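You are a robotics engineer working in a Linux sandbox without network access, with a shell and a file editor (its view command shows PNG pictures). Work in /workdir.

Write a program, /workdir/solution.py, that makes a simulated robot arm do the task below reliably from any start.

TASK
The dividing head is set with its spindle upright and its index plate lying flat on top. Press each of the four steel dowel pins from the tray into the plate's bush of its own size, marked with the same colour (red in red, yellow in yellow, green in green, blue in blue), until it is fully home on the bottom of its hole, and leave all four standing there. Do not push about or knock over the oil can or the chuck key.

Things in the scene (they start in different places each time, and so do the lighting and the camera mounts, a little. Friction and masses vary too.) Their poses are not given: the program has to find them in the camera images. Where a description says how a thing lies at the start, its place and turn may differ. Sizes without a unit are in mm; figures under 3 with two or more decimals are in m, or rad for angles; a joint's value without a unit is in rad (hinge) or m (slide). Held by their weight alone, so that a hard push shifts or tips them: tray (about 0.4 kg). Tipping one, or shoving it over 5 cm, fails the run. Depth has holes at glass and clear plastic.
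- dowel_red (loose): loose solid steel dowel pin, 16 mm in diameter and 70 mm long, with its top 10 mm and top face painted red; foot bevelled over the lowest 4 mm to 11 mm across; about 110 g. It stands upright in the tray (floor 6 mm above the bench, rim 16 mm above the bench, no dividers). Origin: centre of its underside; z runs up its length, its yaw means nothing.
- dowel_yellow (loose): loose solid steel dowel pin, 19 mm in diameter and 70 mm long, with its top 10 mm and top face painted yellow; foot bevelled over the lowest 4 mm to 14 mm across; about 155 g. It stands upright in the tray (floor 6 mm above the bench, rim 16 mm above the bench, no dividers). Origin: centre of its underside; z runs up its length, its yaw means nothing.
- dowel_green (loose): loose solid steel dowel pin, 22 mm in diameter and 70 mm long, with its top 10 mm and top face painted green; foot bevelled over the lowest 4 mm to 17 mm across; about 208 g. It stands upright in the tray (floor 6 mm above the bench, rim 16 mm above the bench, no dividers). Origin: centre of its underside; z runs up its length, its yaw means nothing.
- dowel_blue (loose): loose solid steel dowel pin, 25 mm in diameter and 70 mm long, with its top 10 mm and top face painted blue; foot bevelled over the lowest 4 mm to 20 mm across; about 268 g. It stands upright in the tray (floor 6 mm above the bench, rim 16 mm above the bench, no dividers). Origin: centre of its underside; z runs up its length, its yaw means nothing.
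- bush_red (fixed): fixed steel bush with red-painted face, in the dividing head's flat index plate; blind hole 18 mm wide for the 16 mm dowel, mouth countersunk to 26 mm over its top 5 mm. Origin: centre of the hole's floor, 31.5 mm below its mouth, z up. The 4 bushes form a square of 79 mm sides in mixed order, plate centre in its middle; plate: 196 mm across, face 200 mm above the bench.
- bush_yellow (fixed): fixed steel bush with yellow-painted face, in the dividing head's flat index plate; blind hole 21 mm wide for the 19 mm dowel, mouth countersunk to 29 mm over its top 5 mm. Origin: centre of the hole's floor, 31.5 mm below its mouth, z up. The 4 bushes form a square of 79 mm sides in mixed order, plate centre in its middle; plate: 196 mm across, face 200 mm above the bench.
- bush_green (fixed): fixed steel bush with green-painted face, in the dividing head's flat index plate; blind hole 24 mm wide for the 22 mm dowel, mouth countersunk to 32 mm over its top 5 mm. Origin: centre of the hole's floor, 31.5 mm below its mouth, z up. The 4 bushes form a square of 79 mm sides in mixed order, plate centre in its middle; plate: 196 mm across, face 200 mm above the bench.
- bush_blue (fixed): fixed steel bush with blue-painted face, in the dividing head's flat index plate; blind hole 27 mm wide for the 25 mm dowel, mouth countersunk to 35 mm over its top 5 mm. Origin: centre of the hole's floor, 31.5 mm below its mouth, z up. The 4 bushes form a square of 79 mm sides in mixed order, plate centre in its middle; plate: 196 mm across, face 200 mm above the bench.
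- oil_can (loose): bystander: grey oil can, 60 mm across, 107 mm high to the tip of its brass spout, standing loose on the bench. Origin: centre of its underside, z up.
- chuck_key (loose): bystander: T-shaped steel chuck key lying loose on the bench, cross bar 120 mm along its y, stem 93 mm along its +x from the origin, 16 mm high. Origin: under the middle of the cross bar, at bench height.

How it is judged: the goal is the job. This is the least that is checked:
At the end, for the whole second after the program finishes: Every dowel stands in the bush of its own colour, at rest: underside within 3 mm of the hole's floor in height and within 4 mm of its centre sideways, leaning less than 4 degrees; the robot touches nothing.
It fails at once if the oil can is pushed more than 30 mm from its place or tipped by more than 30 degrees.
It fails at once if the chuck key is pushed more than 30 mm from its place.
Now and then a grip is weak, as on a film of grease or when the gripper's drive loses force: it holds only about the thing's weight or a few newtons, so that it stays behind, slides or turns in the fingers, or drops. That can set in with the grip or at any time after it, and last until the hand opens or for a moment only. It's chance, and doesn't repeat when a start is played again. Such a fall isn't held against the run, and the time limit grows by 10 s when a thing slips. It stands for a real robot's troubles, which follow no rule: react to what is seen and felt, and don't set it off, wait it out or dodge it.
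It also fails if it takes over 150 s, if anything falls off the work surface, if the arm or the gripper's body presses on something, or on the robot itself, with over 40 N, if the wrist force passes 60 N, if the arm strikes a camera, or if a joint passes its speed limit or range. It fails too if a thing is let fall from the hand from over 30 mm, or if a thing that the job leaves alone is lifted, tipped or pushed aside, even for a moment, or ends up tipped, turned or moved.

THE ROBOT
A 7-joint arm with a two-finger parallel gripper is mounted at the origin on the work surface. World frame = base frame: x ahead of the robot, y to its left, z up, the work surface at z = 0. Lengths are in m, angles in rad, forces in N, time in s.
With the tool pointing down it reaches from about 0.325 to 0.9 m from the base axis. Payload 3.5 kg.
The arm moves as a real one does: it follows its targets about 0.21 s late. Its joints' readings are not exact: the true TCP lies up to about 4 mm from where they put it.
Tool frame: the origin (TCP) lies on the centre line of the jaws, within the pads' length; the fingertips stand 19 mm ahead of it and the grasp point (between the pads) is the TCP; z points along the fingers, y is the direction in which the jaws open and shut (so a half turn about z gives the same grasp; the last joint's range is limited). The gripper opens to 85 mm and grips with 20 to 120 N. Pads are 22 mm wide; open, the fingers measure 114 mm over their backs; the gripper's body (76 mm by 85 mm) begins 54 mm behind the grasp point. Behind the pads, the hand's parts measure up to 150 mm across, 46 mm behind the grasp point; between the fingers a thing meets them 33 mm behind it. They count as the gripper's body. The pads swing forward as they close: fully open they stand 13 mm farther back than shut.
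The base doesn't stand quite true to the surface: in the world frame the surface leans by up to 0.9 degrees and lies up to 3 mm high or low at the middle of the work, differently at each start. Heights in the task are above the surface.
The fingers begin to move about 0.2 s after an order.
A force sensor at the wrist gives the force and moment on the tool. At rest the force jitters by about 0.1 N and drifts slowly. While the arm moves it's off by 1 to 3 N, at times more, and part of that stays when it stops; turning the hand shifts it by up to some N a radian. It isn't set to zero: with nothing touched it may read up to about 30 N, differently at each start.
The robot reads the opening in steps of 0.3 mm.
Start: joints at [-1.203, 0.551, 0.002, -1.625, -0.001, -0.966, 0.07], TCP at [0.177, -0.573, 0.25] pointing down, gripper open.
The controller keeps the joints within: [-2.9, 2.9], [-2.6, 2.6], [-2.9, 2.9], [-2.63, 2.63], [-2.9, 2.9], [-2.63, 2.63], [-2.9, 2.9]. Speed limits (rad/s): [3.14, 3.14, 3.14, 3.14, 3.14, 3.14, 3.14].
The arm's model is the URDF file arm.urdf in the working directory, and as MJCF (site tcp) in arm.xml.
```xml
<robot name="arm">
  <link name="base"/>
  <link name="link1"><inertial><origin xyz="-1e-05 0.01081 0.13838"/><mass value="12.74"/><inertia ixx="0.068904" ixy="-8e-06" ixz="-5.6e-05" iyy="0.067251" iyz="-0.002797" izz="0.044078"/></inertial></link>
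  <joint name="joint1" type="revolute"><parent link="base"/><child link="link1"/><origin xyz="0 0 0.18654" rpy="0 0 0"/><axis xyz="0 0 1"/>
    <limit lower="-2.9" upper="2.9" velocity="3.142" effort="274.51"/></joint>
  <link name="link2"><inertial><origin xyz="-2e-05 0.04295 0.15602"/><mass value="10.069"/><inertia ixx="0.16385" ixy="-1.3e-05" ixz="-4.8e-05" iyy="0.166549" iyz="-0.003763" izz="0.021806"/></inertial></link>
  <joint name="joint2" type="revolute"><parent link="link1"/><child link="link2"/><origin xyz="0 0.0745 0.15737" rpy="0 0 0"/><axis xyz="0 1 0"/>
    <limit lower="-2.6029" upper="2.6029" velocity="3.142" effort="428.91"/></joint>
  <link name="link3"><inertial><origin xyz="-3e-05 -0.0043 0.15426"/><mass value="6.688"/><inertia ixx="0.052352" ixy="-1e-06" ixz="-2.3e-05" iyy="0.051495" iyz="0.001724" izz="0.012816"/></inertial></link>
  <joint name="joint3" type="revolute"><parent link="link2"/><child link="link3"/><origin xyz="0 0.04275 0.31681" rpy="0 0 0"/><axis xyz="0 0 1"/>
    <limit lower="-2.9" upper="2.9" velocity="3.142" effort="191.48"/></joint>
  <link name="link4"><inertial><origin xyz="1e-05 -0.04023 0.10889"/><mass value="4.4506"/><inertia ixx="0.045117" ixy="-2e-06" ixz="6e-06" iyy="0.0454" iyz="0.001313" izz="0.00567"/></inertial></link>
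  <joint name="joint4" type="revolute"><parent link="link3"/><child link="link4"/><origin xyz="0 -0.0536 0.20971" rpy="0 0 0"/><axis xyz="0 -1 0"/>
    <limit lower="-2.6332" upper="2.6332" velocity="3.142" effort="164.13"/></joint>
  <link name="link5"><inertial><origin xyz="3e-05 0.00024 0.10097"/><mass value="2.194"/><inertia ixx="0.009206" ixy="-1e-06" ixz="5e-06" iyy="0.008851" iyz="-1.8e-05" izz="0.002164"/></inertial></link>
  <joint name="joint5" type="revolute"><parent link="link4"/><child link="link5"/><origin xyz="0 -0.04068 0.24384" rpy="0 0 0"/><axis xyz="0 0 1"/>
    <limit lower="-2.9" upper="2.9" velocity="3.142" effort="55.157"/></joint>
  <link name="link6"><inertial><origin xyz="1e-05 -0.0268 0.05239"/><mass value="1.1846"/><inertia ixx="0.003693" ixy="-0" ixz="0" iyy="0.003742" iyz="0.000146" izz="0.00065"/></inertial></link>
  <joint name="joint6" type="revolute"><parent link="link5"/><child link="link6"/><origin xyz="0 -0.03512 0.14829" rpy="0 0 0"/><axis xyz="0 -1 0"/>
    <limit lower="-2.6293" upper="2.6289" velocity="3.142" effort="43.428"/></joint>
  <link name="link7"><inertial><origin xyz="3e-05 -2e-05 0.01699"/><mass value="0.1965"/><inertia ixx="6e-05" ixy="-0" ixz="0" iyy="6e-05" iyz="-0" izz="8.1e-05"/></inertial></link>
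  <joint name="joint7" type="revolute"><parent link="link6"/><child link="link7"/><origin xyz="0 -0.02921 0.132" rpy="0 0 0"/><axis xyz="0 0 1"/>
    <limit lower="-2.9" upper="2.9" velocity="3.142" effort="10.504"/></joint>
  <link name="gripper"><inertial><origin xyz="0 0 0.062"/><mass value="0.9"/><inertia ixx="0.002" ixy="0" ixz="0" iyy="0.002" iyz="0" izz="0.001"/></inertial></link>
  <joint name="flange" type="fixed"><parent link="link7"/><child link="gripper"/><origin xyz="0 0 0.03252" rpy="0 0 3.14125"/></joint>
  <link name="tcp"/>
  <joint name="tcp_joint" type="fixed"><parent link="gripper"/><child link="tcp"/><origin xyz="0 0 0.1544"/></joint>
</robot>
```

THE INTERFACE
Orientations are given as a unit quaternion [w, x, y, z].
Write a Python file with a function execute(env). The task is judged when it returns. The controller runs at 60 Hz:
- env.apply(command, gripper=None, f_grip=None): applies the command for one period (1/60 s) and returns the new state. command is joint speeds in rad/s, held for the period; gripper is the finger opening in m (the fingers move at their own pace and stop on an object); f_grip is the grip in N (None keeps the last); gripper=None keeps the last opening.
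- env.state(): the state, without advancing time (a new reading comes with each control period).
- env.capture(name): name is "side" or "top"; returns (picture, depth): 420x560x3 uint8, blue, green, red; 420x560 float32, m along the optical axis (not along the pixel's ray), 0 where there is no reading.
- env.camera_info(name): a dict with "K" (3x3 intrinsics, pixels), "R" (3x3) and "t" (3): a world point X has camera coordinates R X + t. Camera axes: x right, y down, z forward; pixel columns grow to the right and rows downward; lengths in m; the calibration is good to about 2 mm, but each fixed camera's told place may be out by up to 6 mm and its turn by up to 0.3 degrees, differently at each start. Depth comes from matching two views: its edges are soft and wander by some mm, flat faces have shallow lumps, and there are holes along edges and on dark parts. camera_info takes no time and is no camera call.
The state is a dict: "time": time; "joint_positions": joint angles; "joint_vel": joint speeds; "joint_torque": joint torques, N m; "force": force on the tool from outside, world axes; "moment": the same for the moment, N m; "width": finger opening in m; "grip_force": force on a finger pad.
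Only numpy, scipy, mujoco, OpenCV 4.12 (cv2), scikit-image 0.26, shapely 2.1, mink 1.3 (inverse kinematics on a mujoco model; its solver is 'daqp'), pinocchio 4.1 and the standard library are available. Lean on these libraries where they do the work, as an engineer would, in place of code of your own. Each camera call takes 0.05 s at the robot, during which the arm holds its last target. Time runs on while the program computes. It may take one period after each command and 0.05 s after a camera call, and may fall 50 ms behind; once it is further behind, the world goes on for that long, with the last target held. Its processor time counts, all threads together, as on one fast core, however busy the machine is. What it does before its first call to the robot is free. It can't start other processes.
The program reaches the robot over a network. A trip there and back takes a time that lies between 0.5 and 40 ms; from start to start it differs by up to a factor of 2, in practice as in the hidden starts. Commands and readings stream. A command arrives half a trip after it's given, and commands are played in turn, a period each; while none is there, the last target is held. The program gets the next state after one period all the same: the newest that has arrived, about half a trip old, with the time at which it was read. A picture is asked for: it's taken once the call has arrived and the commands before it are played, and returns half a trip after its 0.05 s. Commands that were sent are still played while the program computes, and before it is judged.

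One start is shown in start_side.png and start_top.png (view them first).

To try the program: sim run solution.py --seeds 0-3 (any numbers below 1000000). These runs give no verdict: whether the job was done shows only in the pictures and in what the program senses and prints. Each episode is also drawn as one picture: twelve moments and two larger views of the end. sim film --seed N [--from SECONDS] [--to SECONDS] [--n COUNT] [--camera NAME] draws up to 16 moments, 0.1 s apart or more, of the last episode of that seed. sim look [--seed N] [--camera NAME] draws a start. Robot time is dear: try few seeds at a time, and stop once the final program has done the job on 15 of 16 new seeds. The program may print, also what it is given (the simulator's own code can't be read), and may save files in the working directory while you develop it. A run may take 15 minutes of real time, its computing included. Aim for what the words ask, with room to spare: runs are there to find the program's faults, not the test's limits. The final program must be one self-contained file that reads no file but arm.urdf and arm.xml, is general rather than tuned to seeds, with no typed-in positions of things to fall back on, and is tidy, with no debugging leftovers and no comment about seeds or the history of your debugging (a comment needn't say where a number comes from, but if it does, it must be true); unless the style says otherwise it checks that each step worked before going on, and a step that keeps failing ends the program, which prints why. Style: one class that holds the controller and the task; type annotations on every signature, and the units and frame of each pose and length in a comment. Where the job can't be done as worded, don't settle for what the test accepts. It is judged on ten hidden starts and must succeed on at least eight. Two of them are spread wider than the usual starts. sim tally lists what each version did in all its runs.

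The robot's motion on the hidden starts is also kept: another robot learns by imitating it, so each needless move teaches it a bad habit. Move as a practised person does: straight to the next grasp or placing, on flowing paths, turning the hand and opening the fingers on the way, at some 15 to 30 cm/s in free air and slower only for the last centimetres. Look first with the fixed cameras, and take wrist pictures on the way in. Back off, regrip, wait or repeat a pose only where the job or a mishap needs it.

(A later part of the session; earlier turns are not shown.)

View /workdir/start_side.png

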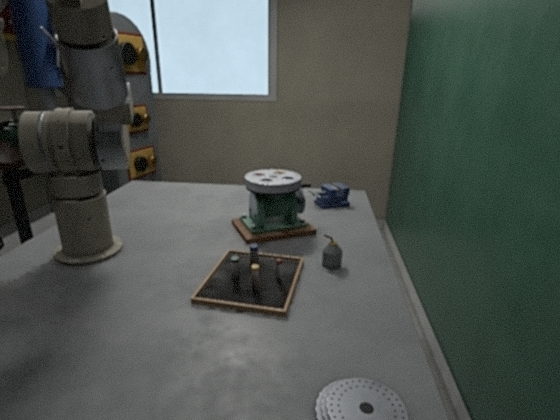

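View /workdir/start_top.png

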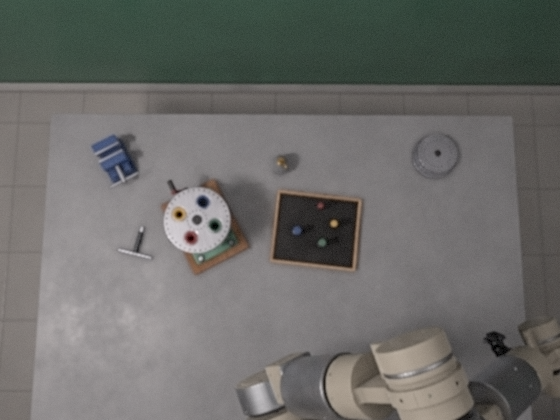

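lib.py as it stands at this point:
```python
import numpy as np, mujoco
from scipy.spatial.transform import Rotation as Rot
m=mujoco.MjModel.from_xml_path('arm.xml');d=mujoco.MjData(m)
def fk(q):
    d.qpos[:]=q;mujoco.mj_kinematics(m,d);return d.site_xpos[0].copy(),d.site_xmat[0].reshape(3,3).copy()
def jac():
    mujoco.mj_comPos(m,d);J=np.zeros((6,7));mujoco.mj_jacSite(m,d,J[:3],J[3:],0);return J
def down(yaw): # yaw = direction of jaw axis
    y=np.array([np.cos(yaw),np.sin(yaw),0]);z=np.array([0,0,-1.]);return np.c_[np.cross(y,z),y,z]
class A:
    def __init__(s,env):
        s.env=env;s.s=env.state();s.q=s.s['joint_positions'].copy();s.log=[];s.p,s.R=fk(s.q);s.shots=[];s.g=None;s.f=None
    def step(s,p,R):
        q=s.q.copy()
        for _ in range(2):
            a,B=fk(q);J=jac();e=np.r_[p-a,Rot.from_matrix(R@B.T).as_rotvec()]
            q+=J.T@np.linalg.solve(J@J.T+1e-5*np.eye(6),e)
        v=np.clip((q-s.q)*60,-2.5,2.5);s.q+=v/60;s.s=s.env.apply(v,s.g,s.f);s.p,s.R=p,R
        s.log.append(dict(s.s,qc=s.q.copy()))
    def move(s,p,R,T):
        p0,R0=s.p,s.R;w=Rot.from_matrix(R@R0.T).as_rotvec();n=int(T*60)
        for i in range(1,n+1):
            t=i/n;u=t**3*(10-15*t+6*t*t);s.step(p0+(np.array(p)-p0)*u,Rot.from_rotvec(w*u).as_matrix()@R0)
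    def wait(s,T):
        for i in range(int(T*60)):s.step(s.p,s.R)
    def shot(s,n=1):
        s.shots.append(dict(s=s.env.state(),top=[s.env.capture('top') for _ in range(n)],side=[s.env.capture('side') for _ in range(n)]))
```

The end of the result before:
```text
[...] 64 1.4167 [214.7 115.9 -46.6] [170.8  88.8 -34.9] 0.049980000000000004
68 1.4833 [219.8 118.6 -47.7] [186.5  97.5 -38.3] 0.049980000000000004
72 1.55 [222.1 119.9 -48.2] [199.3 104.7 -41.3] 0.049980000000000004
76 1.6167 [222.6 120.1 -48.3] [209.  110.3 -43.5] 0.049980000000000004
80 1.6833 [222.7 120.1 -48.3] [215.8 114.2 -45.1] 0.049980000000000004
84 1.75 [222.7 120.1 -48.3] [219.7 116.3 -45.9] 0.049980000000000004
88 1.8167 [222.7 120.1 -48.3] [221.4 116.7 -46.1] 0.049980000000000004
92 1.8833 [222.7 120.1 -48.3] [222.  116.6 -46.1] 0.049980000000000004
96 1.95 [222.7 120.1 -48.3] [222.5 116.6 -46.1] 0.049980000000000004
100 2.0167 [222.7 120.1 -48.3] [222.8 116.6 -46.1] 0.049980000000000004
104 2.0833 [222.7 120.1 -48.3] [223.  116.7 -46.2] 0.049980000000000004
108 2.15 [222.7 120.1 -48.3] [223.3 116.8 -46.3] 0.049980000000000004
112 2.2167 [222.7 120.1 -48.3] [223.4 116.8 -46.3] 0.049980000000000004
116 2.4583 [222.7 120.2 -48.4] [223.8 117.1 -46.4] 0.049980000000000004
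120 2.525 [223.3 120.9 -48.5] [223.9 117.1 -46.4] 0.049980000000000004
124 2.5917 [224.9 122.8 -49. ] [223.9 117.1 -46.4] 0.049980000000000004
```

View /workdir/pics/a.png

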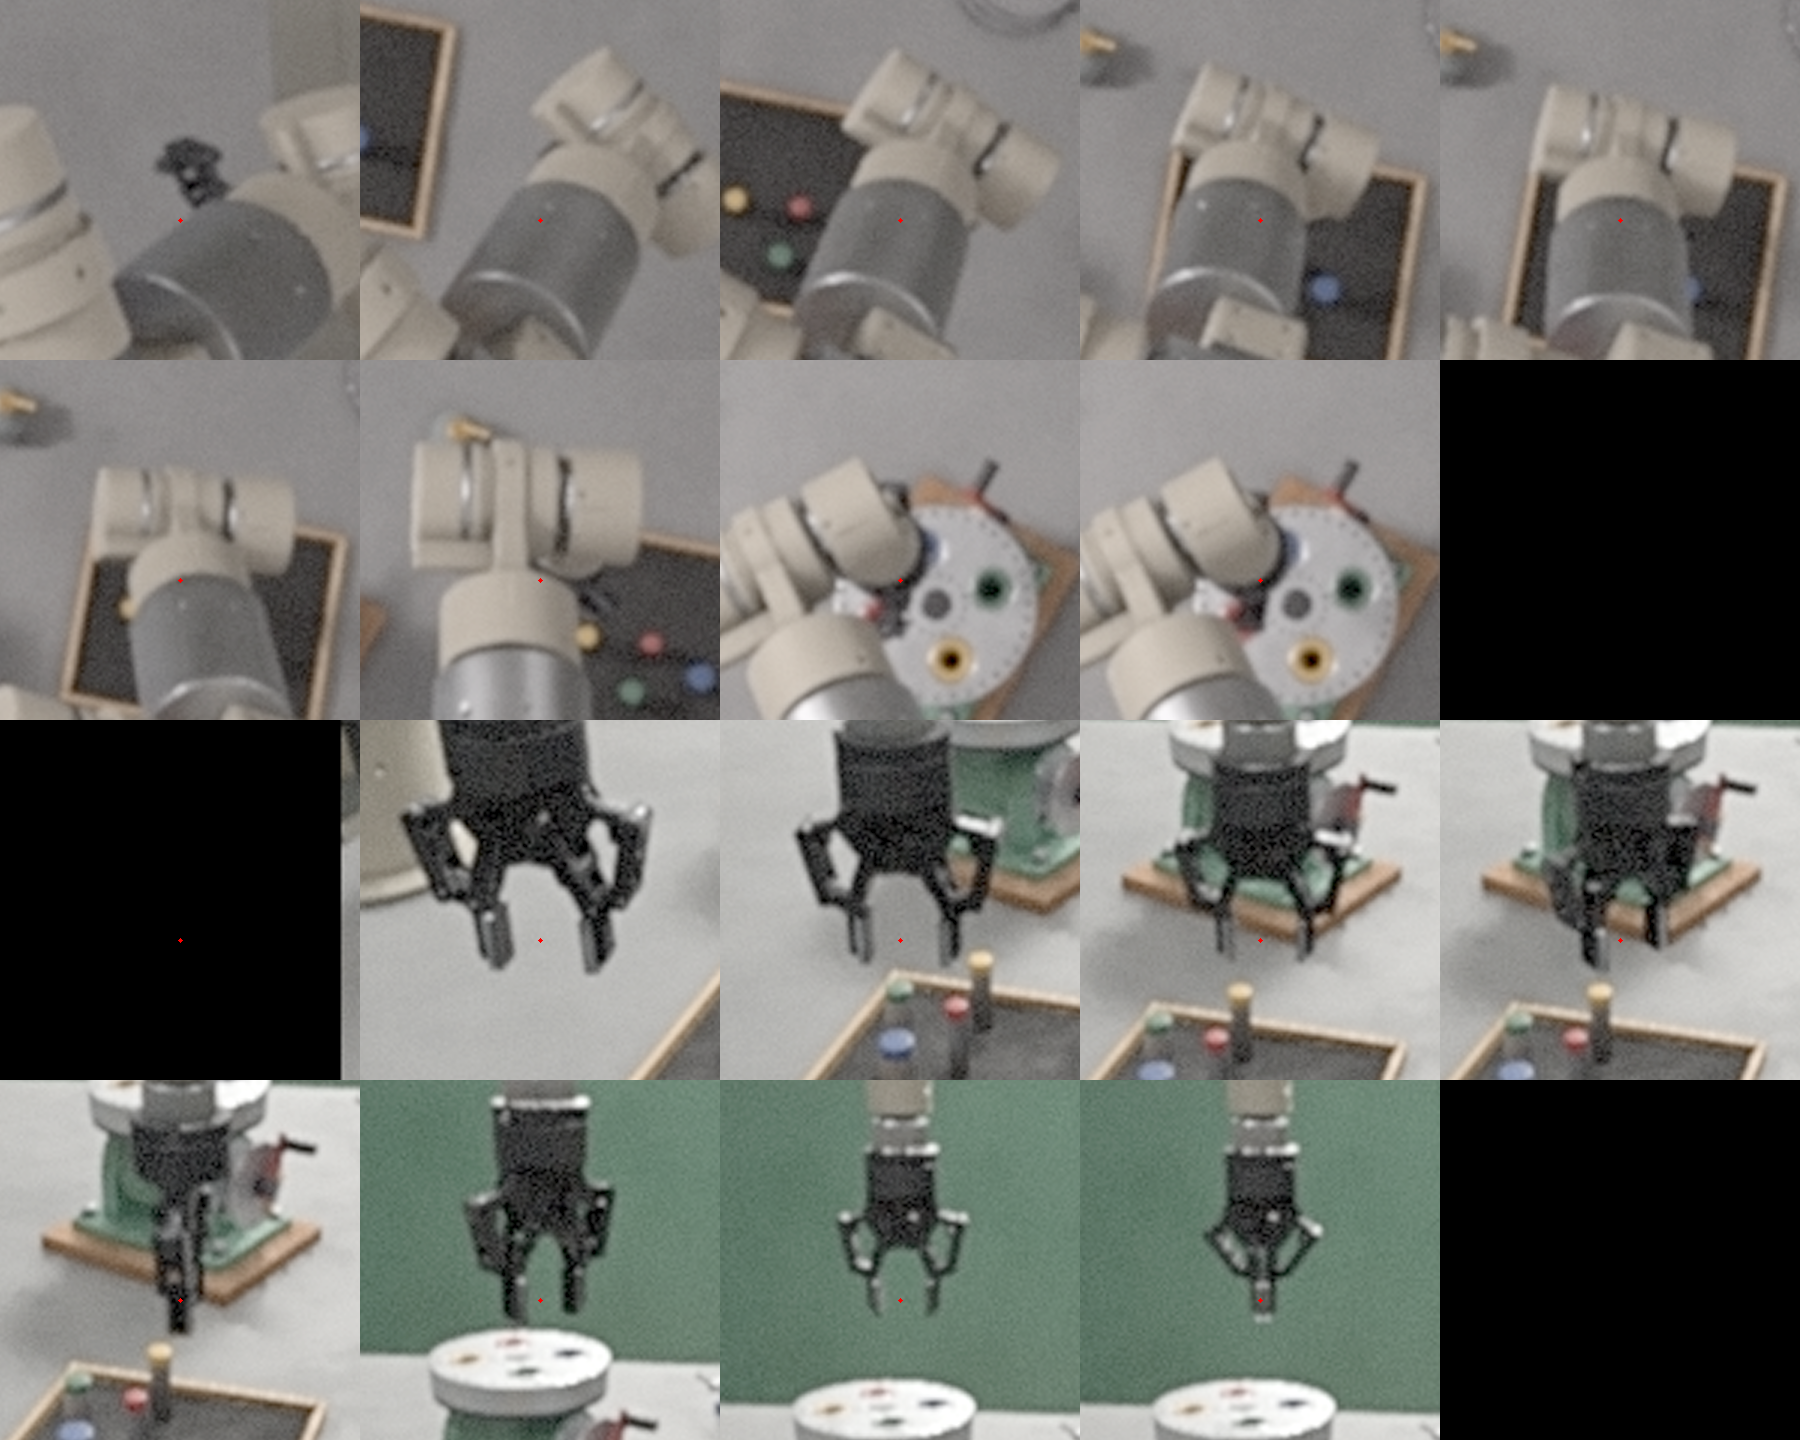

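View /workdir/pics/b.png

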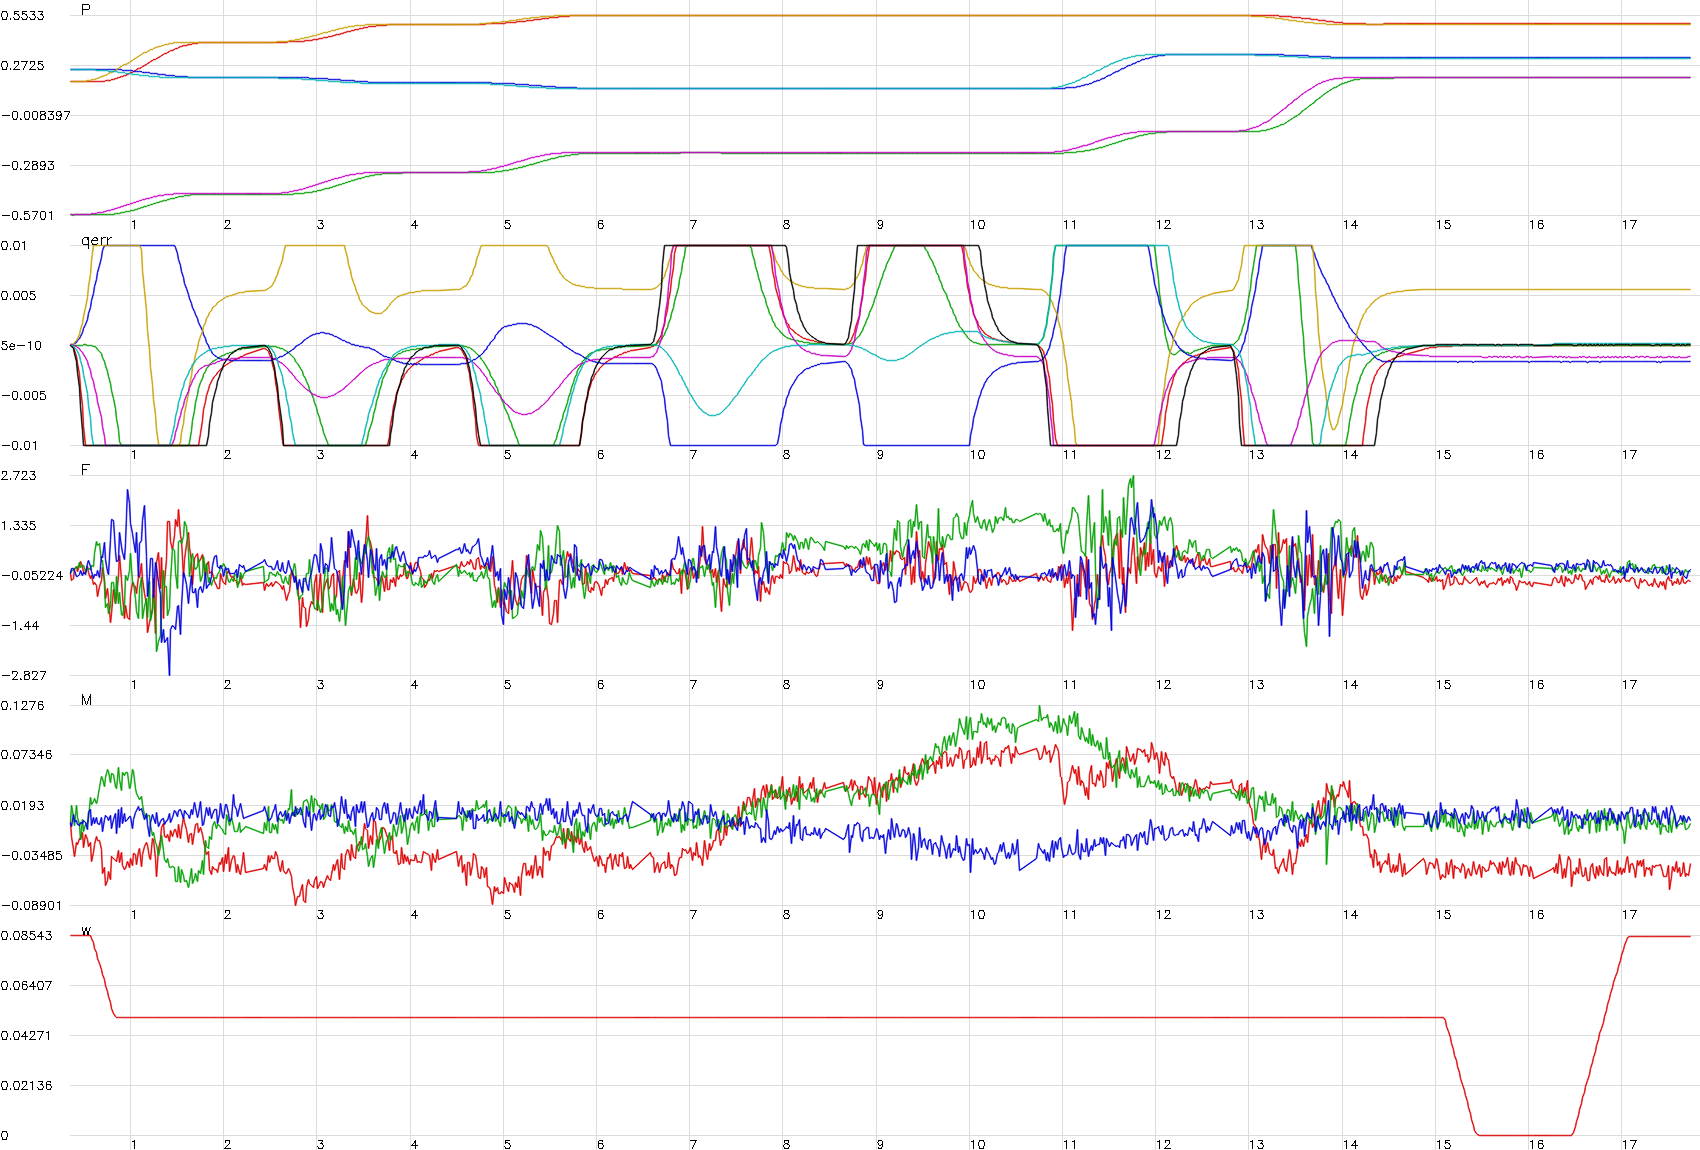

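```bash
cd /workdir; cat > per.py <<'E'
import numpy as np,cv2
from scipy.optimize import linear_sum_assignment
from scipy import ndimage as ndi
DIA=dict(red=.016,yellow=.019,green=.022,blue=.025)
def proj(I,X):
    c=(np.asarray(X)@I['R'].T+I['t'])@I['K'].T;return c[...,:2]/c[...,2:]
def cloud(I,z):
    v,u=np.mgrid[:420,:560];K=I['K'];P=np.stack([(u-K[0,2])/K[0,0]*z,(v-K[1,2])/K[1,1]*z,z],-1)
    X=(P-I['t'])@I['R'];return X[z>0]
def plane(X):
    P=X[(X[:,0]>.25)&(X[:,0]<.85)&(abs(X[:,1])<.6)&(abs(X[:,2])<.035)][::3];A=np.c_[P[:,0]-.55,P[:,1],np.ones(len(P))];w=np.ones(len(P),bool)
    for _ in range(4):
        c=np.linalg.lstsq(A[w],P[w,2],rcond=None)[0];r=P[:,2]-A@c;w=abs(r)<2*r[w].std()+.002
    return c
def rect(I,im,pl,h,c,half,res=.001):
    a=np.arange(-half,half+res/2,res);x,y=np.meshgrid(c[0]+a,c[1]+a,indexing='ij')
    uv=proj(I,np.stack([x,y,h+pl[0]*(x-.55)+pl[1]*y],-1)).astype(np.float32)
    return cv2.remap(im,uv[...,0],uv[...,1],cv2.INTER_CUBIC),np.stack([x,y],-1)
def chroma(im):
    b,g,r=np.moveaxis(im,-1,0);return (r-(g+b)/2)+1j*(g-b)*.866
E
cat > v4.py <<'E'
import pickle,glob
from per import *
np.set_printoptions(precision=4,suppress=True,linewidth=150)
rows=[]
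for f in sorted(glob.glob('data/g*.pkl')):
    d=pickle.load(open(f,'rb'));I=d['top_i'];im=np.mean([a[0] for a in d['top'][:2]],0).astype(np.float32)
    X=cloud(I,d['top'][0][1]);pl=plane(X)
    wb=np.median(im[130:320,80:480].reshape(-1,3),0);im=im/wb*128
    P=X[(abs(X[:,2]-.2)<.025)&(X[:,0]>.3)&(X[:,1]>-.1)];c=np.median(P,0)
    r,_=rect(I,im,pl,.2,c,.11,.0005);rows.append(np.clip(r,0,255).astype(np.uint8))
    C=chroma(cv2.GaussianBlur(im,(0,0),1));A=abs(C);pk=(A==ndi.maximum_filter(A,9))&(A>18);pk[:130]=0;pk[320:]=0
    dark=ndi.percentile_filter(im.mean(2),30,15)
    print(f,wb)
    for v,u in zip(*np.nonzero(pk)):
        if A[v,u]>18 and (dark[v,u]<75 and u>260 and not(20<np.degrees(np.angle(C[v,u]))<38)): print('  ',u,v,im[v,u].round(),round(A[v,u]),round(np.degrees(np.angle(C[v,u]))),round(dark[v,u]))
cv2.imwrite('pics/a.png',np.vstack([np.hstack(rows[i:i+3]) for i in (0,3)]))
E
python v4.py
```

View /workdir/pics/a.png

```text
data/g41729.pkl [111.5 112.5 116.5]
   340 234 [114. 163. 190.] 60 40 36
   361 236 [ 92.  92. 147.] 50 0 35
   377 248 [124.  88.  73.] 43 -137 30
   355 253 [ 94. 106.  84.] 18 147 36
data/g55308.pkl [116.5 117.5 118.5]
   347 236 [146. 108.  93.] 44 -136 36
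   338 272 [ 90.  90. 136.] 41 0 44
   362 277 [118. 173. 194.] 63 44 38
data/g62022.pkl [118.  116.5 118.5]
   387 236 [ 88. 102.  80.] 18 139 31
   363 254 [ 76.  79. 122.] 40 3 36
   383 256 [ 98. 143. 168.] 56 40 32
   366 273 [113.  82.  66.] 39 -139 32
data/g62656.pkl [116.5 115.5 117.5]
   346 207 [144. 103.  82.] 52 -139 40
   366 208 [ 77.  79. 124.] 41 2 33
   318 223 [121. 185. 202.] 67 48 43
   333 225 [109. 126.  96.] 24 144 36
data/g63395.pkl [121.5 122.5 123.5]
   331 234 [127.  97.  83.] 36 -138 36
   337 250 [ 98.  99. 155.] 51 1 40
   356 261 [119. 135. 112.] 18 139 46
   341 264 [126. 178. 206.] 64 40 46
data/g80060.pkl [117.  117.5 123. ]
   349 186 [ 95.  96. 137.] 37 2 41
   370 194 [133. 200. 212.] 68 52 35
   367 209 [121. 138. 109.] 24 143 41
   337 211 [163. 123. 102.] 51 -140 45
   317 243 [132. 155. 168.] 29 38 53
   373 244 [141. 163. 176.] 29 38 43
```

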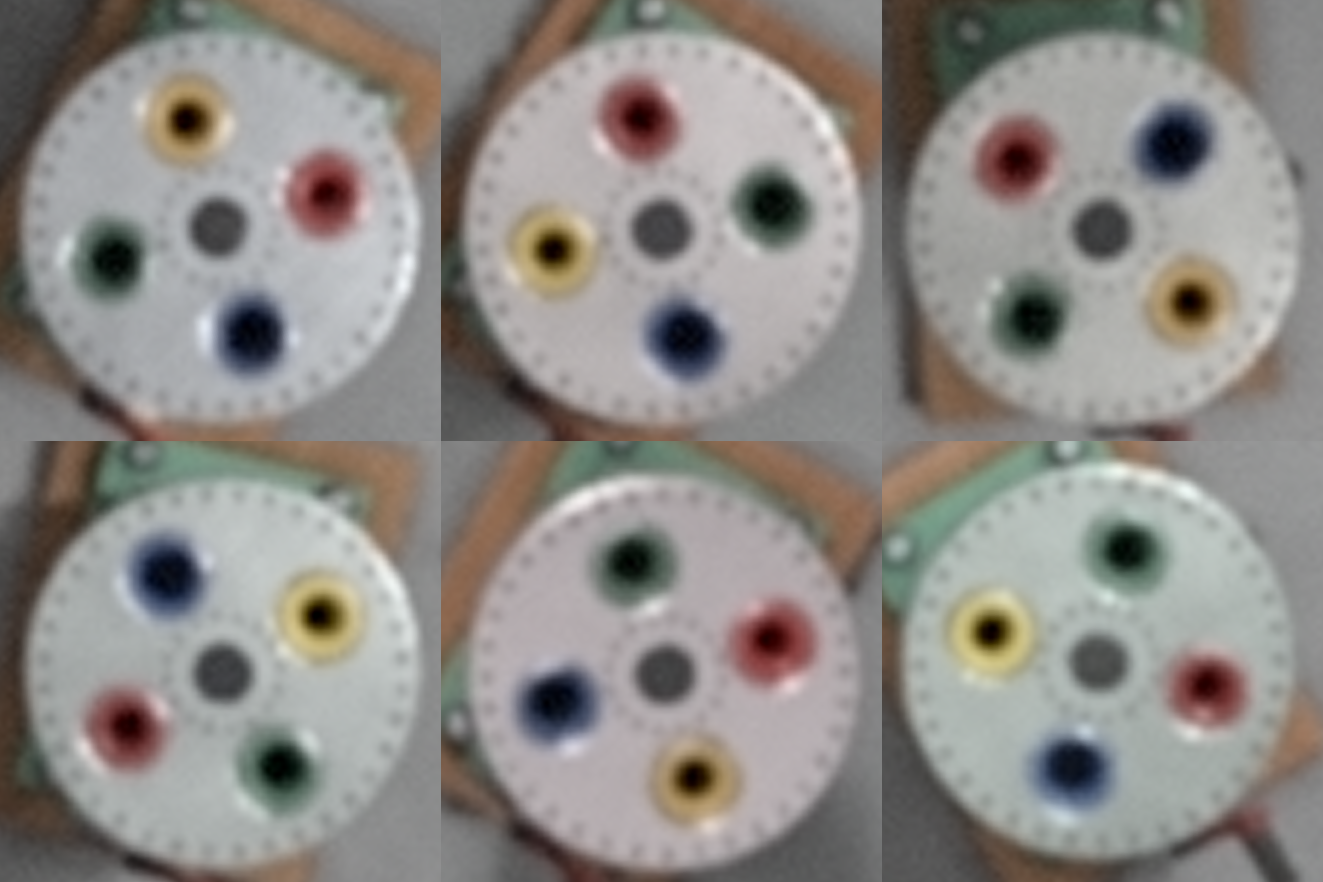

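```bash
cd /workdir; cat > v5.py <<'E'
import pickle,sys
from per import *
from lib import *
D=pickle.load(open('data/e41729.pkl','rb'));I=D['I']['top'];cam=-I['R'].T@I['t']
rows=[]
for s in D['shots'][1:7]+D['shots'][7:8]+D['shots'][:1]:
    fk(s['s']['joint_positions']);o=d.body('link6').xpos;R=d.body('link6').xmat.reshape(3,3);ax=R[:,1]
    n=np.cross(ax,o-cam);n/=np.linalg.norm(n);n*=np.sign(n@o*1 - n[2]*o[2])
    a,b=np.meshgrid(np.arange(-.12,.12,.0005),np.arange(.1,-.1,-.0005))
    uv=proj(I,o+a[...,None]*ax+b[...,None]*n).astype(np.float32)
    im=cv2.remap(s['top'][0][0],uv[...,0],uv[...,1],cv2.INTER_CUBIC);im=np.clip((im-40.)*1.5,0,255).astype(np.uint8)
    for x in range(0,480,40):
        for y in range(0,400,40):cv2.circle(im,(x,y),1 if (x,y)!=(240,200) else 3,(0,0,255),-1)
    print(np.round(s['s']['joint_positions'],2),np.degrees(np.arcsin(ax@(o-cam)/np.linalg.norm(o-cam))))
    rows.append(im)
cv2.imwrite('pics/a.png',np.vstack([np.hstack(rows[i:i+4]) for i in (0,4)]))
E
python v5.py
```

View /workdir/pics/a.png

```text
[-0.73  0.63 -0.07 -1.64  0.05 -0.87  0.75] -13.323510069925456
[-0.47  0.67 -0.07 -1.67  0.06 -0.8   1.  ] -10.367336216054065
[-0.26  0.7  -0.09 -1.7   0.08 -0.73  1.19] -7.399625269040728
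[-0.39  0.65  0.12 -1.78 -0.11 -0.71  0.56] -9.496562755133656
[-0.54  0.62  0.32 -1.85 -0.29 -0.71 -0.05] -11.213590079770473
[-0.26  0.36  0.22 -1.7  -0.09 -1.09  0.75] -7.148122111447282
[ 0.34  0.35  0.16 -1.76 -0.07 -1.02  2.1 ] 4.085095861209329
[-1.2   0.55  0.   -1.63  0.   -0.97  0.07] -16.844347376171378
```

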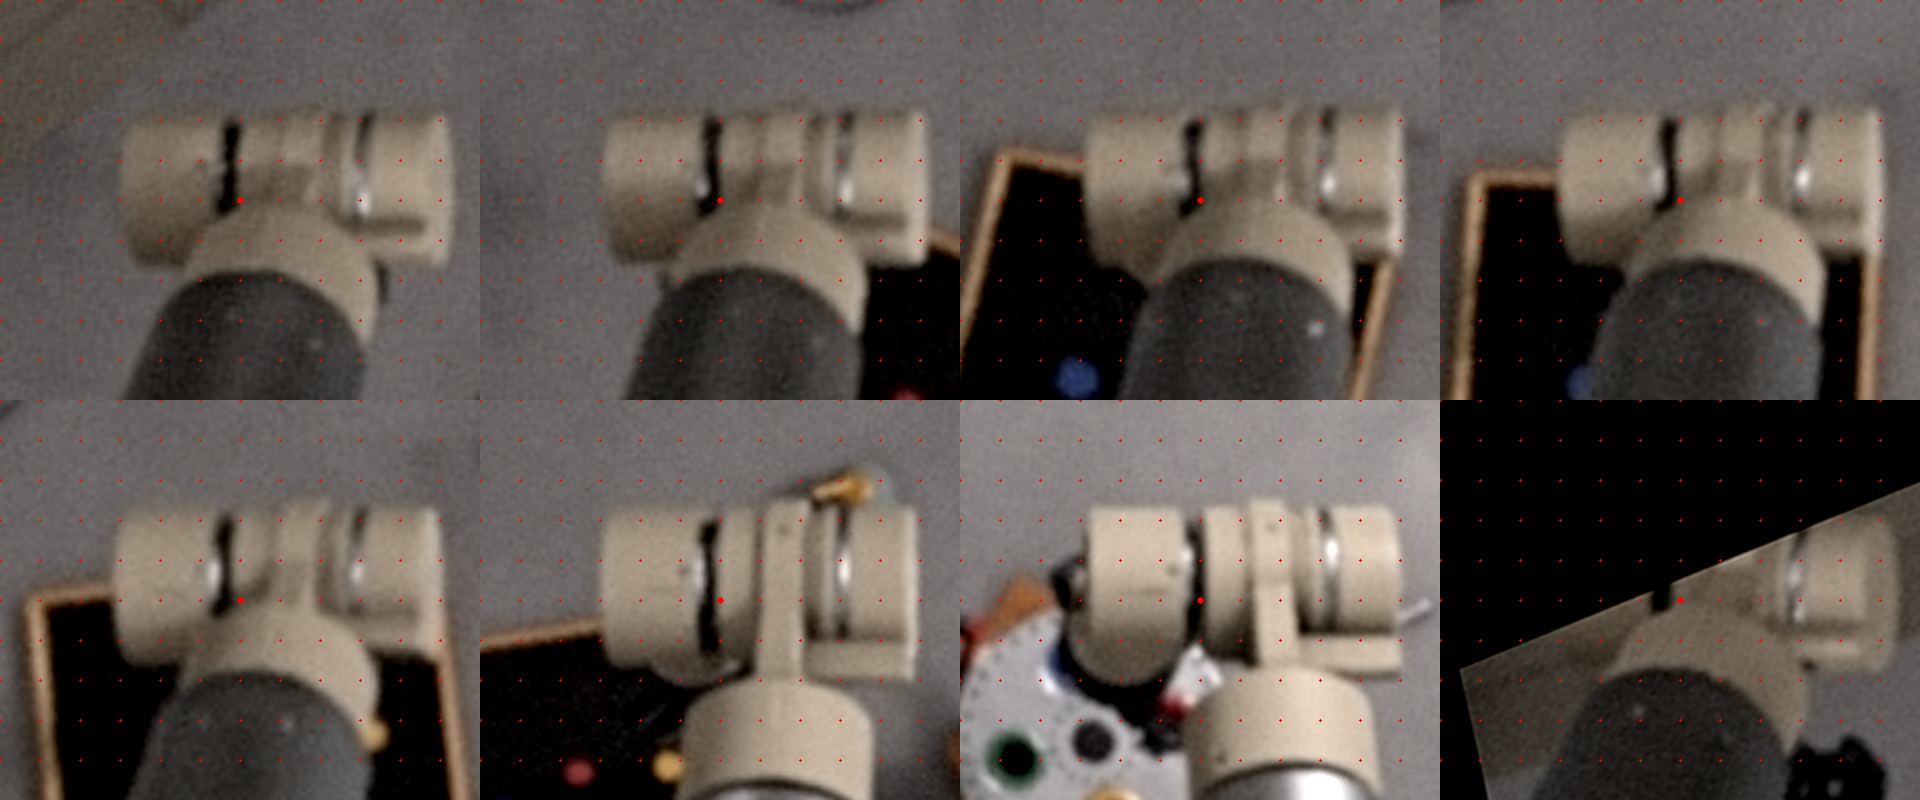

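```bash
cd /workdir; cat > core.py <<'E'
from __future__ import annotations

from typing import Any, Callable, Iterator, Sequence

import cv2
import mink
import mujoco
import numpy as np
from scipy import ndimage
from scipy.optimize import linear_sum_assignment
from scipy.spatial.transform import Rotation

Array = np.ndarray
DT = 1 / 60
UP = np.array([0.0, 0.0, 1.0])
DIAMETER = {"red": 0.016, "yellow": 0.019, "green": 0.022, "blue": 0.025}
HUE = {"red": 0.03, "yellow": 0.77, "green": 2.48, "blue": -2.41}
PIN_LENGTH = 0.070
TRAY_FLOOR = 0.006
PLATE_HEIGHT = 0.200
PLATE_RADIUS = 0.098
BUSH_RADIUS = 0.079 / np.sqrt(2)
HOLE_DEPTH = 0.0315
WORK_MIDDLE = np.array([0.55, 0.0])
BARREL_RADIUS = 0.032
BARREL_ENDS = (-0.056, 0.100)
GRIP_DEPTH = 0.012

class DowelFitter:
    def __init__(self, env):
        self.env = env
        self.model = mujoco.MjModel.from_xml_path("arm.xml")
        self.target = mink.Configuration(self.model)
        self.actual = mink.Configuration(self.model)
        self.tool_task = mink.FrameTask("tcp", "site", position_cost=1.0, orientation_cost=0.3)
        self.posture_task = mink.PostureTask(self.model, cost=[0, 0, 0.01, 0, 0, 0, 0], gain=0.05)
        self.posture_task.set_target(np.zeros(7))
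        self.limits = [mink.ConfigurationLimit(self.model, min_distance_from_limits=0.05),
                       mink.VelocityLimit(self.model, {f"joint{i}": 2.2 for i in range(1, 8)})]
        self.camera = env.camera_info("top")
        self.eye = -self.camera["R"].T @ self.camera["t"]
        self.slope = np.zeros(2)
        self.shift = np.zeros(2)
        self.opening, self.grip = 0.085, 40.0
        self.state = env.state()
        self.sync()

    def tool(self):
        self.actual.update(self.state["joint_positions"])
        site = self.actual.data.site("tcp")
        return site.xpos.copy(), site.xmat.reshape(3, 3).copy()

    def sync(self):
        self.target.update(self.state["joint_positions"])
        self.position, self.rotation = self.tool()

    def step(self, position, rotation):
        self.position, self.rotation = position, rotation
        self.tool_task.set_target(mink.SE3.from_rotation_and_translation(mink.SO3.from_matrix(rotation), position))
        speeds = mink.solve_ik(self.target, [self.tool_task, self.posture_task], DT, "daqp", damping=1e-6, limits=self.limits)
        self.target.integrate_inplace(speeds, DT)
        self.state = self.env.apply(speeds, self.opening, self.grip)

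    def hold(self, seconds):
        wrench = []
        for _ in range(round(seconds / DT)):
            self.step(self.position, self.rotation)
            wrench.append(np.r_[self.state["force"], self.state["moment"]])
        return np.mean(wrench[-6:], axis=0)

    def glide(self, points, rotation=None, speed=0.28, blend=0.06, turn=(0.0, 1.0)):
        corners = np.array([self.position, *points])
        path = [corners[:1]]
        u = np.linspace(0, 1, 20)[:, None]
        for before, corner, after in zip(corners, corners[1:], corners[2:]):
            a, b = (corner + (p - corner) * min(0.5, blend / (np.linalg.norm(p - corner) + 1e-9)) for p in (before, after))
            path.append((1 - u) ** 2 * a + 2 * u * (1 - u) * corner + u ** 2 * b)
        path = np.vstack(path + [corners[-1:]])
        along = np.r_[0, np.cumsum(np.linalg.norm(np.diff(path, axis=0), axis=1))]
        start = self.rotation
        swing = Rotation.from_matrix((start if rotation is None else rotation) @ start.T).as_rotvec()
        cruise = max(along[-1] / speed, np.linalg.norm(swing) / (turn[1] - turn[0]), 0.1)
        ramp = np.hanning(int(np.clip(cruise, 0.2, 0.55) / DT))
        share = np.cumsum(np.convolve(np.ones(int(cruise / DT)), ramp))
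        for s in share / share[-1]:
            w = np.clip((s - turn[0]) / (turn[1] - turn[0]), 0, 1)
            self.step(np.array([np.interp(s * along[-1], along, axis) for axis in path.T]),
                      Rotation.from_rotvec(swing * w * w * (3 - 2 * w)).as_matrix() @ start)

    @staticmethod
    def pointing_down(yaw):
        c, s = np.cos(yaw), np.sin(yaw)
        return np.array([[-s, c, 0], [c, s, 0], [0, 0, -1.0]])

    def above(self, xy, height):
        return np.concatenate([xy, (height + (xy - WORK_MIDDLE) @ self.slope)[..., None]], axis=-1)

    def sample(self, picture, points):
        uvw = (points @ self.camera["R"].T + self.camera["t"]) @ self.camera["K"].T
        return cv2.remap(picture, (uvw[..., :2] / uvw[..., 2:]).astype(np.float32), None, cv2.INTER_CUBIC, borderMode=cv2.BORDER_REPLICATE)

    @staticmethod
    def grid(centre, half, pitch):
        steps = np.arange(-half, half + pitch / 2, pitch)
        return centre + np.stack(np.meshgrid(steps, steps, indexing="ij"), axis=-1)

    @staticmethod
    def chroma(picture):
        b, g, r = np.moveaxis(picture, -1, 0)
        return r - (g + b) / 2 + 0.866j * (g - b)

    def cloud(self, depth, camera):
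        v, u = np.nonzero(depth[::2, ::2])
        rays = np.c_[2 * u, 2 * v, np.ones(len(u))] @ np.linalg.inv(camera["K"]).T
        return (rays * depth[2 * v, 2 * u, None] - camera["t"]) @ camera["R"]

    def fit_bench(self, points):
        near = points[(np.abs(points - [*WORK_MIDDLE, 0]) < [0.3, 0.6, 0.035]).all(axis=1)]
        terms = np.c_[near[:, :2] - WORK_MIDDLE, np.ones(len(near))]
        keep = np.ones(len(near), bool)
        for _ in range(4):
            plane = np.linalg.lstsq(terms[keep], near[keep, 2], rcond=None)[0]
            miss = near[:, 2] - terms @ plane
            keep = np.abs(miss) < 2 * miss[keep].std() + 0.002
        return plane

    def survey(self):
        shots = [self.env.capture("top") for _ in range(2)]
        side = self.cloud(self.env.capture("side")[1], self.env.camera_info("side"))
        points = self.cloud(shots[0][1], self.camera)
        plane = self.fit_bench(points)
        self.slope = (plane[:2] + self.fit_bench(side)[:2]) / 2
        points[:, 2] -= (points[:, :2] - WORK_MIDDLE) @ plane[:2] + plane[2]
        picture = np.mean([shot[0] for shot in shots], axis=0, dtype=np.float32)
        bench = self.sample(picture, self.above(self.grid(WORK_MIDDLE, 0.3, 0.01), 0.0))
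        self.balance = (128 / np.median(bench, axis=(0, 1))).astype(np.float32)
        self.backdrop = picture * self.balance
        self.points = points
        self.bushes = self.find_bushes(self.backdrop, points)
        self.pins = self.find_pins(self.backdrop)

    def find_bushes(self, picture, points):
        level = points[(np.abs(points[:, 2] - PLATE_HEIGHT) < 0.02) & (points[:, 0] > 0.25), :2]
        centre = np.median(level, axis=0)
        for _ in range(3):
            centre = level[np.linalg.norm(level - centre, axis=1) < 1.2 * PLATE_RADIUS].mean(axis=0)
        xy = self.grid(centre, PLATE_RADIUS, 0.001)
        view = self.sample(picture, self.above(xy, PLATE_HEIGHT - 0.002))
        light = view.max(axis=2)
        dark = ndimage.gaussian_filter(light, 4)
        dark[np.abs(np.linalg.norm(xy - centre, axis=2) - BUSH_RADIUS) > 0.022] = np.inf
        face = np.median(view[np.isfinite(dark)], axis=0)
        tint = self.chroma(view / face)
        holes, tints = [], []
        for _ in range(4):
            spot = xy[np.unravel_index(dark.argmin(), dark.shape)]
            distance = np.linalg.norm(xy - spot, axis=2)
            dark[distance < 0.04] = np.inf
            weight = np.clip(0.4 * face.max() - light, 0, None) * (distance < 0.017)
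            holes.append(np.tensordot(weight, xy, 2) / weight.sum() @ [1, 1j])
            tints.append(tint[(distance > 0.011) & (distance < 0.019)].mean())
        holes = np.array(holes)
        middle = holes.mean()
        spoke = np.exp(1j * np.angle(((holes - middle) ** 4).sum()) / 4)
        square = middle + BUSH_RADIUS * spoke * 1j ** np.round(np.angle((holes - middle) / spoke) / (np.pi / 2))
        self.dbg_b = (np.abs(square - holes) * 1e3, np.angle(tints), np.abs(holes-middle)*1e3)
        self.plate = np.array([middle.real, middle.imag])
        return {c: np.array([square[i].real, square[i].imag]) for c, i in self.name_colours(tints).items()}

    @staticmethod
    def name_colours(tints):
        match = np.cos(np.array(list(HUE.values()))[:, None] - np.angle(tints))
        return dict(zip(HUE, linear_sum_assignment(match, maximize=True)[1]))

    def find_pins(self, picture):
        xy = self.grid(WORK_MIDDLE, 0.6, 0.003)
        view = self.sample(picture, self.above(xy, TRAY_FLOOR + PIN_LENGTH - 0.002))
        light = ndimage.gaussian_filter(view.mean(axis=2), 1)
        floor = ndimage.binary_opening(ndimage.binary_fill_holes(light < 62), iterations=3)
        floor &= (np.linalg.norm(xy - self.plate, axis=2) > PLATE_RADIUS + 0.04) & (np.abs(xy[..., 0] - WORK_MIDDLE[0]) < 0.35)
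        labels, _ = ndimage.label(floor)
        outline = cv2.convexHull(cv2.findNonZero(np.uint8(labels == 1 + np.bincount(labels[floor] - 1).argmax())))
        tray = cv2.fillConvexPoly(np.zeros(floor.shape, np.uint8), outline, 1) > 0
        tint = ndimage.gaussian_filter(self.chroma(view), 1.3)
        pins = {}; self.dbg_p = []
        for colour, hue in HUE.items():
            paint = tint * np.exp(-1j * hue)
            score = np.where(tray, paint.real - np.abs(paint.imag), 0)
            best = np.unravel_index(score.argmax(), score.shape)
            pins[colour] = self.centre_of_paint(picture, xy[best], TRAY_FLOOR + PIN_LENGTH - 0.002, colour)
            self.dbg_p.append((round(score[best]), round(np.where(np.linalg.norm(xy - xy[best], axis=2) > .025, score, 0).max())))
        return pins

    def centre_of_paint(self, picture, guess, height, colour):
        for _ in range(2):
            xy = self.grid(guess, 0.02, 0.001)
            paint = (self.chroma(self.sample(picture, self.above(xy, height))) * np.exp(-1j * HUE[colour])).real
            distance = np.linalg.norm(xy - guess, axis=2)
            full = paint[distance < 0.005].mean()
            weight = np.clip(paint / full - 0.3, 0, 0.5) * (distance < DIAMETER[colour] / 2 + 0.005)
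            guess = np.tensordot(weight, xy, 2) / weight.sum()
        return guess

    def barrel_offset(self, picture):
        self.tool()
        link = self.actual.data.body("link6")
        axis, ray = link.xmat.reshape(3, 3)[:, 1], link.xpos - self.eye
        outward = np.cross(axis, ray)
        outward *= np.sign(outward[:2] @ link.xpos[:2]) / np.linalg.norm(outward)
        pitch, reach = 0.0005, 50
        plane = self.grid(np.zeros(2), 0.14, pitch)[:, 160:430]
        points = link.xpos + plane[..., :1] * axis + plane[..., 1:] * outward
        now, before = (np.linalg.norm(np.gradient(cv2.GaussianBlur(self.sample(p, points), (0, 0), 2.5), axis=(0, 1)), axis=-1)
                       for p in (picture, self.backdrop))
        edges = np.sqrt(np.clip(now - 0.5 * before, 0, None))
        outline = [(1, a, BARREL_RADIUS) for a in np.r_[-0.048:0.016:0.003, 0.05:0.094:0.003]]
        for end in BARREL_ENDS:
            sight = ray + end * axis
            skew = abs(sight @ axis) / np.linalg.norm(np.cross(sight, axis))
            outline += [(0, end + np.sign(end) * skew * np.sqrt(BARREL_RADIUS ** 2 - b * b), b) for b in np.arange(-0.012, 0.024, 0.002)]
        score = np.zeros((2 * reach + 1, 2 * reach + 1))
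        for direction, a, b in outline:
            i, j = np.round(([a, b] - plane[0, 0]) / pitch).astype(int)
            score += edges[direction, i - reach:i + reach + 1, j - reach:j + reach + 1]
        a, b = (np.array(np.unravel_index(score.argmax(), score.shape)) - reach) * pitch
        self.dbg_w = (a, b, score.max() / np.median(score)); self.dbg_img = (self.sample(picture, points), outline, plane[0, 0], score)
        seen = a * axis + b * outward
        return (seen - ray * seen[2] / ray[2])[:2]
E
cat > t1.py <<'E'
import pickle,glob,time
from core import *
np.set_printoptions(precision=4,suppress=True,linewidth=170)
class Env:
    def __init__(s,d):s.d=d;s.k=0
    def state(s):return s.d['s']
    def camera_info(s,n):return s.d[n+'_i']
    def capture(s,n):s.k+=1;return s.d[n][s.k%4]
for f in sorted(glob.glob('data/g*.pkl')):
    e=Env(pickle.load(open(f,'rb')));r=DowelFitter(e);t=time.process_time();r.survey();t=time.process_time()-t;P=np.array([*r.pins.values(),*r.bushes.values()]);e.k+=3;r.survey()
    print(f,t,r.dbg_b,r.dbg_p,'\n',P.ravel(),'\n',(np.array([*r.pins.values(),*r.bushes.values()])-P).ravel()*1e3)
    if '41729' in f:
        for s in pickle.load(open('data/e41729.pkl','rb'))['shots'][1:]:
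            r.state=s['s'];t=time.process_time();print(r.barrel_offset(s['top'][0][0]*r.balance)*1e3,r.dbg_w,time.process_time()-t)
E
python t1.py
```

```text
data/g41729.pkl 0.20233154700000022 (array([0.3073, 0.4465, 0.0546, 0.3106]), array([ 2.5203, -2.3558,  0.6643,  0.0075], dtype=float32), array([55.6169, 55.9929, 55.9122, 56.0243])) [(47, 11), (54, 19), (16, 1), (41, 2)] 
 [ 0.5239 -0.2523  0.531  -0.1832  0.4721 -0.2311  0.4891 -0.3042  0.4748  0.229   0.4382  0.159   0.5082  0.1224  0.5448  0.1924] 
 [ 0.0066  0.0015  0.0207  0.0346  0.1251  0.2129  0.1456 -0.0801 -0.0932  0.2431 -0.1116  0.2527 -0.1213  0.2343 -0.1029  0.2247]
[ 5.1394 -2.4599] (np.float64(0.0025), np.float64(0.005), np.float64(2.036262171140426)) 0.12716487800000031
[ 7.435  -2.8472] (np.float64(0.002), np.float64(0.0075), np.float64(2.1002745026498855)) 0.10668158699999974
[ 5.7421 -0.8691] (np.float64(0.0015), np.float64(0.0055), np.float64(2.722853078774949)) 0.08127378100000016
[ 9.42   -2.3462] (np.float64(0.0), np.float64(0.0095), np.float64(2.907122420790039)) 0.08585469699999981
[ 8.0488 -1.6615] (np.float64(-0.001), np.float64(0.008), np.float64(2.8172317126536717)) 0.08998713800000013
[13.7227 -1.6222] (np.float64(-0.001), np.float64(0.0135), np.float64(2.558269771500583)) 0.08518060800000038
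[15.4313  2.7632] (np.float64(-0.0055), np.float64(0.0145), np.float64(2.251702084275139)) 0.08628125299999967
[15.4284  2.7803] (np.float64(-0.0055), np.float64(0.0145), np.float64(2.3740890493889046)) 0.08251984100000032
data/g55308.pkl 0.1380255090000002 (array([0.3281, 0.3003, 0.5976, 0.3189]), array([ 2.5987, -2.3879,  0.8325, -0.0111], dtype=float32), array([56.1022, 55.9446, 56.459 , 56.173 ])) [(38, 13), (60, 15), (14, 0), (41, 1)] 
 [ 0.4028 -0.17    0.3897 -0.2458  0.474  -0.154   0.5174 -0.2011  0.4425  0.158   0.5085  0.1146  0.4859  0.224   0.5519  0.1806] 
 [ 0.0077  0.0519 -0.061   0.0165 -0.0393 -0.5216  0.0654 -0.0268 -0.0157  0.002   0.0123  0.0448 -0.0585  0.0301 -0.0304  0.0729]
data/g62022.pkl 0.13746353899999963 (array([0.694 , 0.4332, 0.4276, 0.6681]), array([ 2.6593, -2.4135,  0.7015, -0.0025], dtype=float32), array([56.2241, 55.8495, 55.4473, 56.4744])) [(38, 10), (50, 19), (17, 1), (37, 2)] 
 [ 0.4434 -0.234   0.4384 -0.2953  0.503  -0.3104  0.3838 -0.2405  0.5703  0.115   0.6414  0.2012  0.6489  0.1225  0.5628  0.1937] 
 [-0.0319  0.0832 -0.0985  0.0079  0.0042 -0.2431 -0.0145  0.0796  0.2234 -0.238  -0.0845  0.0154  0.1962  0.0427 -0.0573 -0.2653]
data/g62656.pkl 0.16009323199999992 (array([0.317 , 0.3574, 0.9647, 0.5128]), array([ 2.6554, -2.3338,  0.7831, -0.0412], dtype=float32), array([55.8414, 55.5528, 54.8996, 55.396 ])) [(39, 7), (59, 19), (22, 1), (50, 5)] 
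 [ 0.5918 -0.2638  0.5464 -0.1092  0.5397 -0.1573  0.5965 -0.2009  0.5644  0.1702  0.5083  0.2669  0.5847  0.2466  0.488   0.1905] 
 [ 0.1326 -0.1635  0.0101 -0.0235  0.0791 -0.0081  0.07   -0.0749 -0.0342  0.1031 -0.0932  0.0688 -0.0808  0.1154 -0.0466  0.0565]
data/g63395.pkl 0.14412522999999977 (array([0.1914, 0.2589, 0.3411, 0.1093]), array([ 2.5689, -2.4429,  0.776 ,  0.0063], dtype=float32), array([56.0338, 56.0307, 56.1285, 55.9012])) [(53, 12), (65, 18), (20, 0), (44, 1)] 
 [ 0.4762 -0.1536  0.4296 -0.1663  0.4414 -0.216   0.5247 -0.1369  0.5707  0.3085  0.6397  0.2701  0.5323  0.2394  0.6014  0.201 ] 
 [-0.0657  0.0214 -0.0459  0.0018 -0.0228  0.1114 -0.0058 -0.0977  0.1417  0.1257  0.0903  0.0332  0.0493  0.1771 -0.0022  0.0847]
data/g80060.pkl 0.1603356499999995 (array([0.4801, 0.4188, 0.3436, 0.6268]), array([ 2.735 , -2.3877,  0.823 , -0.0429], dtype=float32), array([55.8706, 55.4849, 55.9   , 55.2361])) [(34, 6), (52, 21), (21, 1), (49, 4)] 
 [ 0.669  -0.2004  0.641  -0.2667  0.5938 -0.2547  0.5896 -0.1576  0.4721  0.2964  0.4454  0.1879  0.4045  0.2555  0.513   0.2288] 
 [ 0.0378  0.0414  0.0311  0.0457  0.1024 -0.0976 -0.0016  0.0894 -0.0116 -0.0045 -0.0266 -0.0008 -0.0173  0.0048 -0.021  -0.0102]
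```

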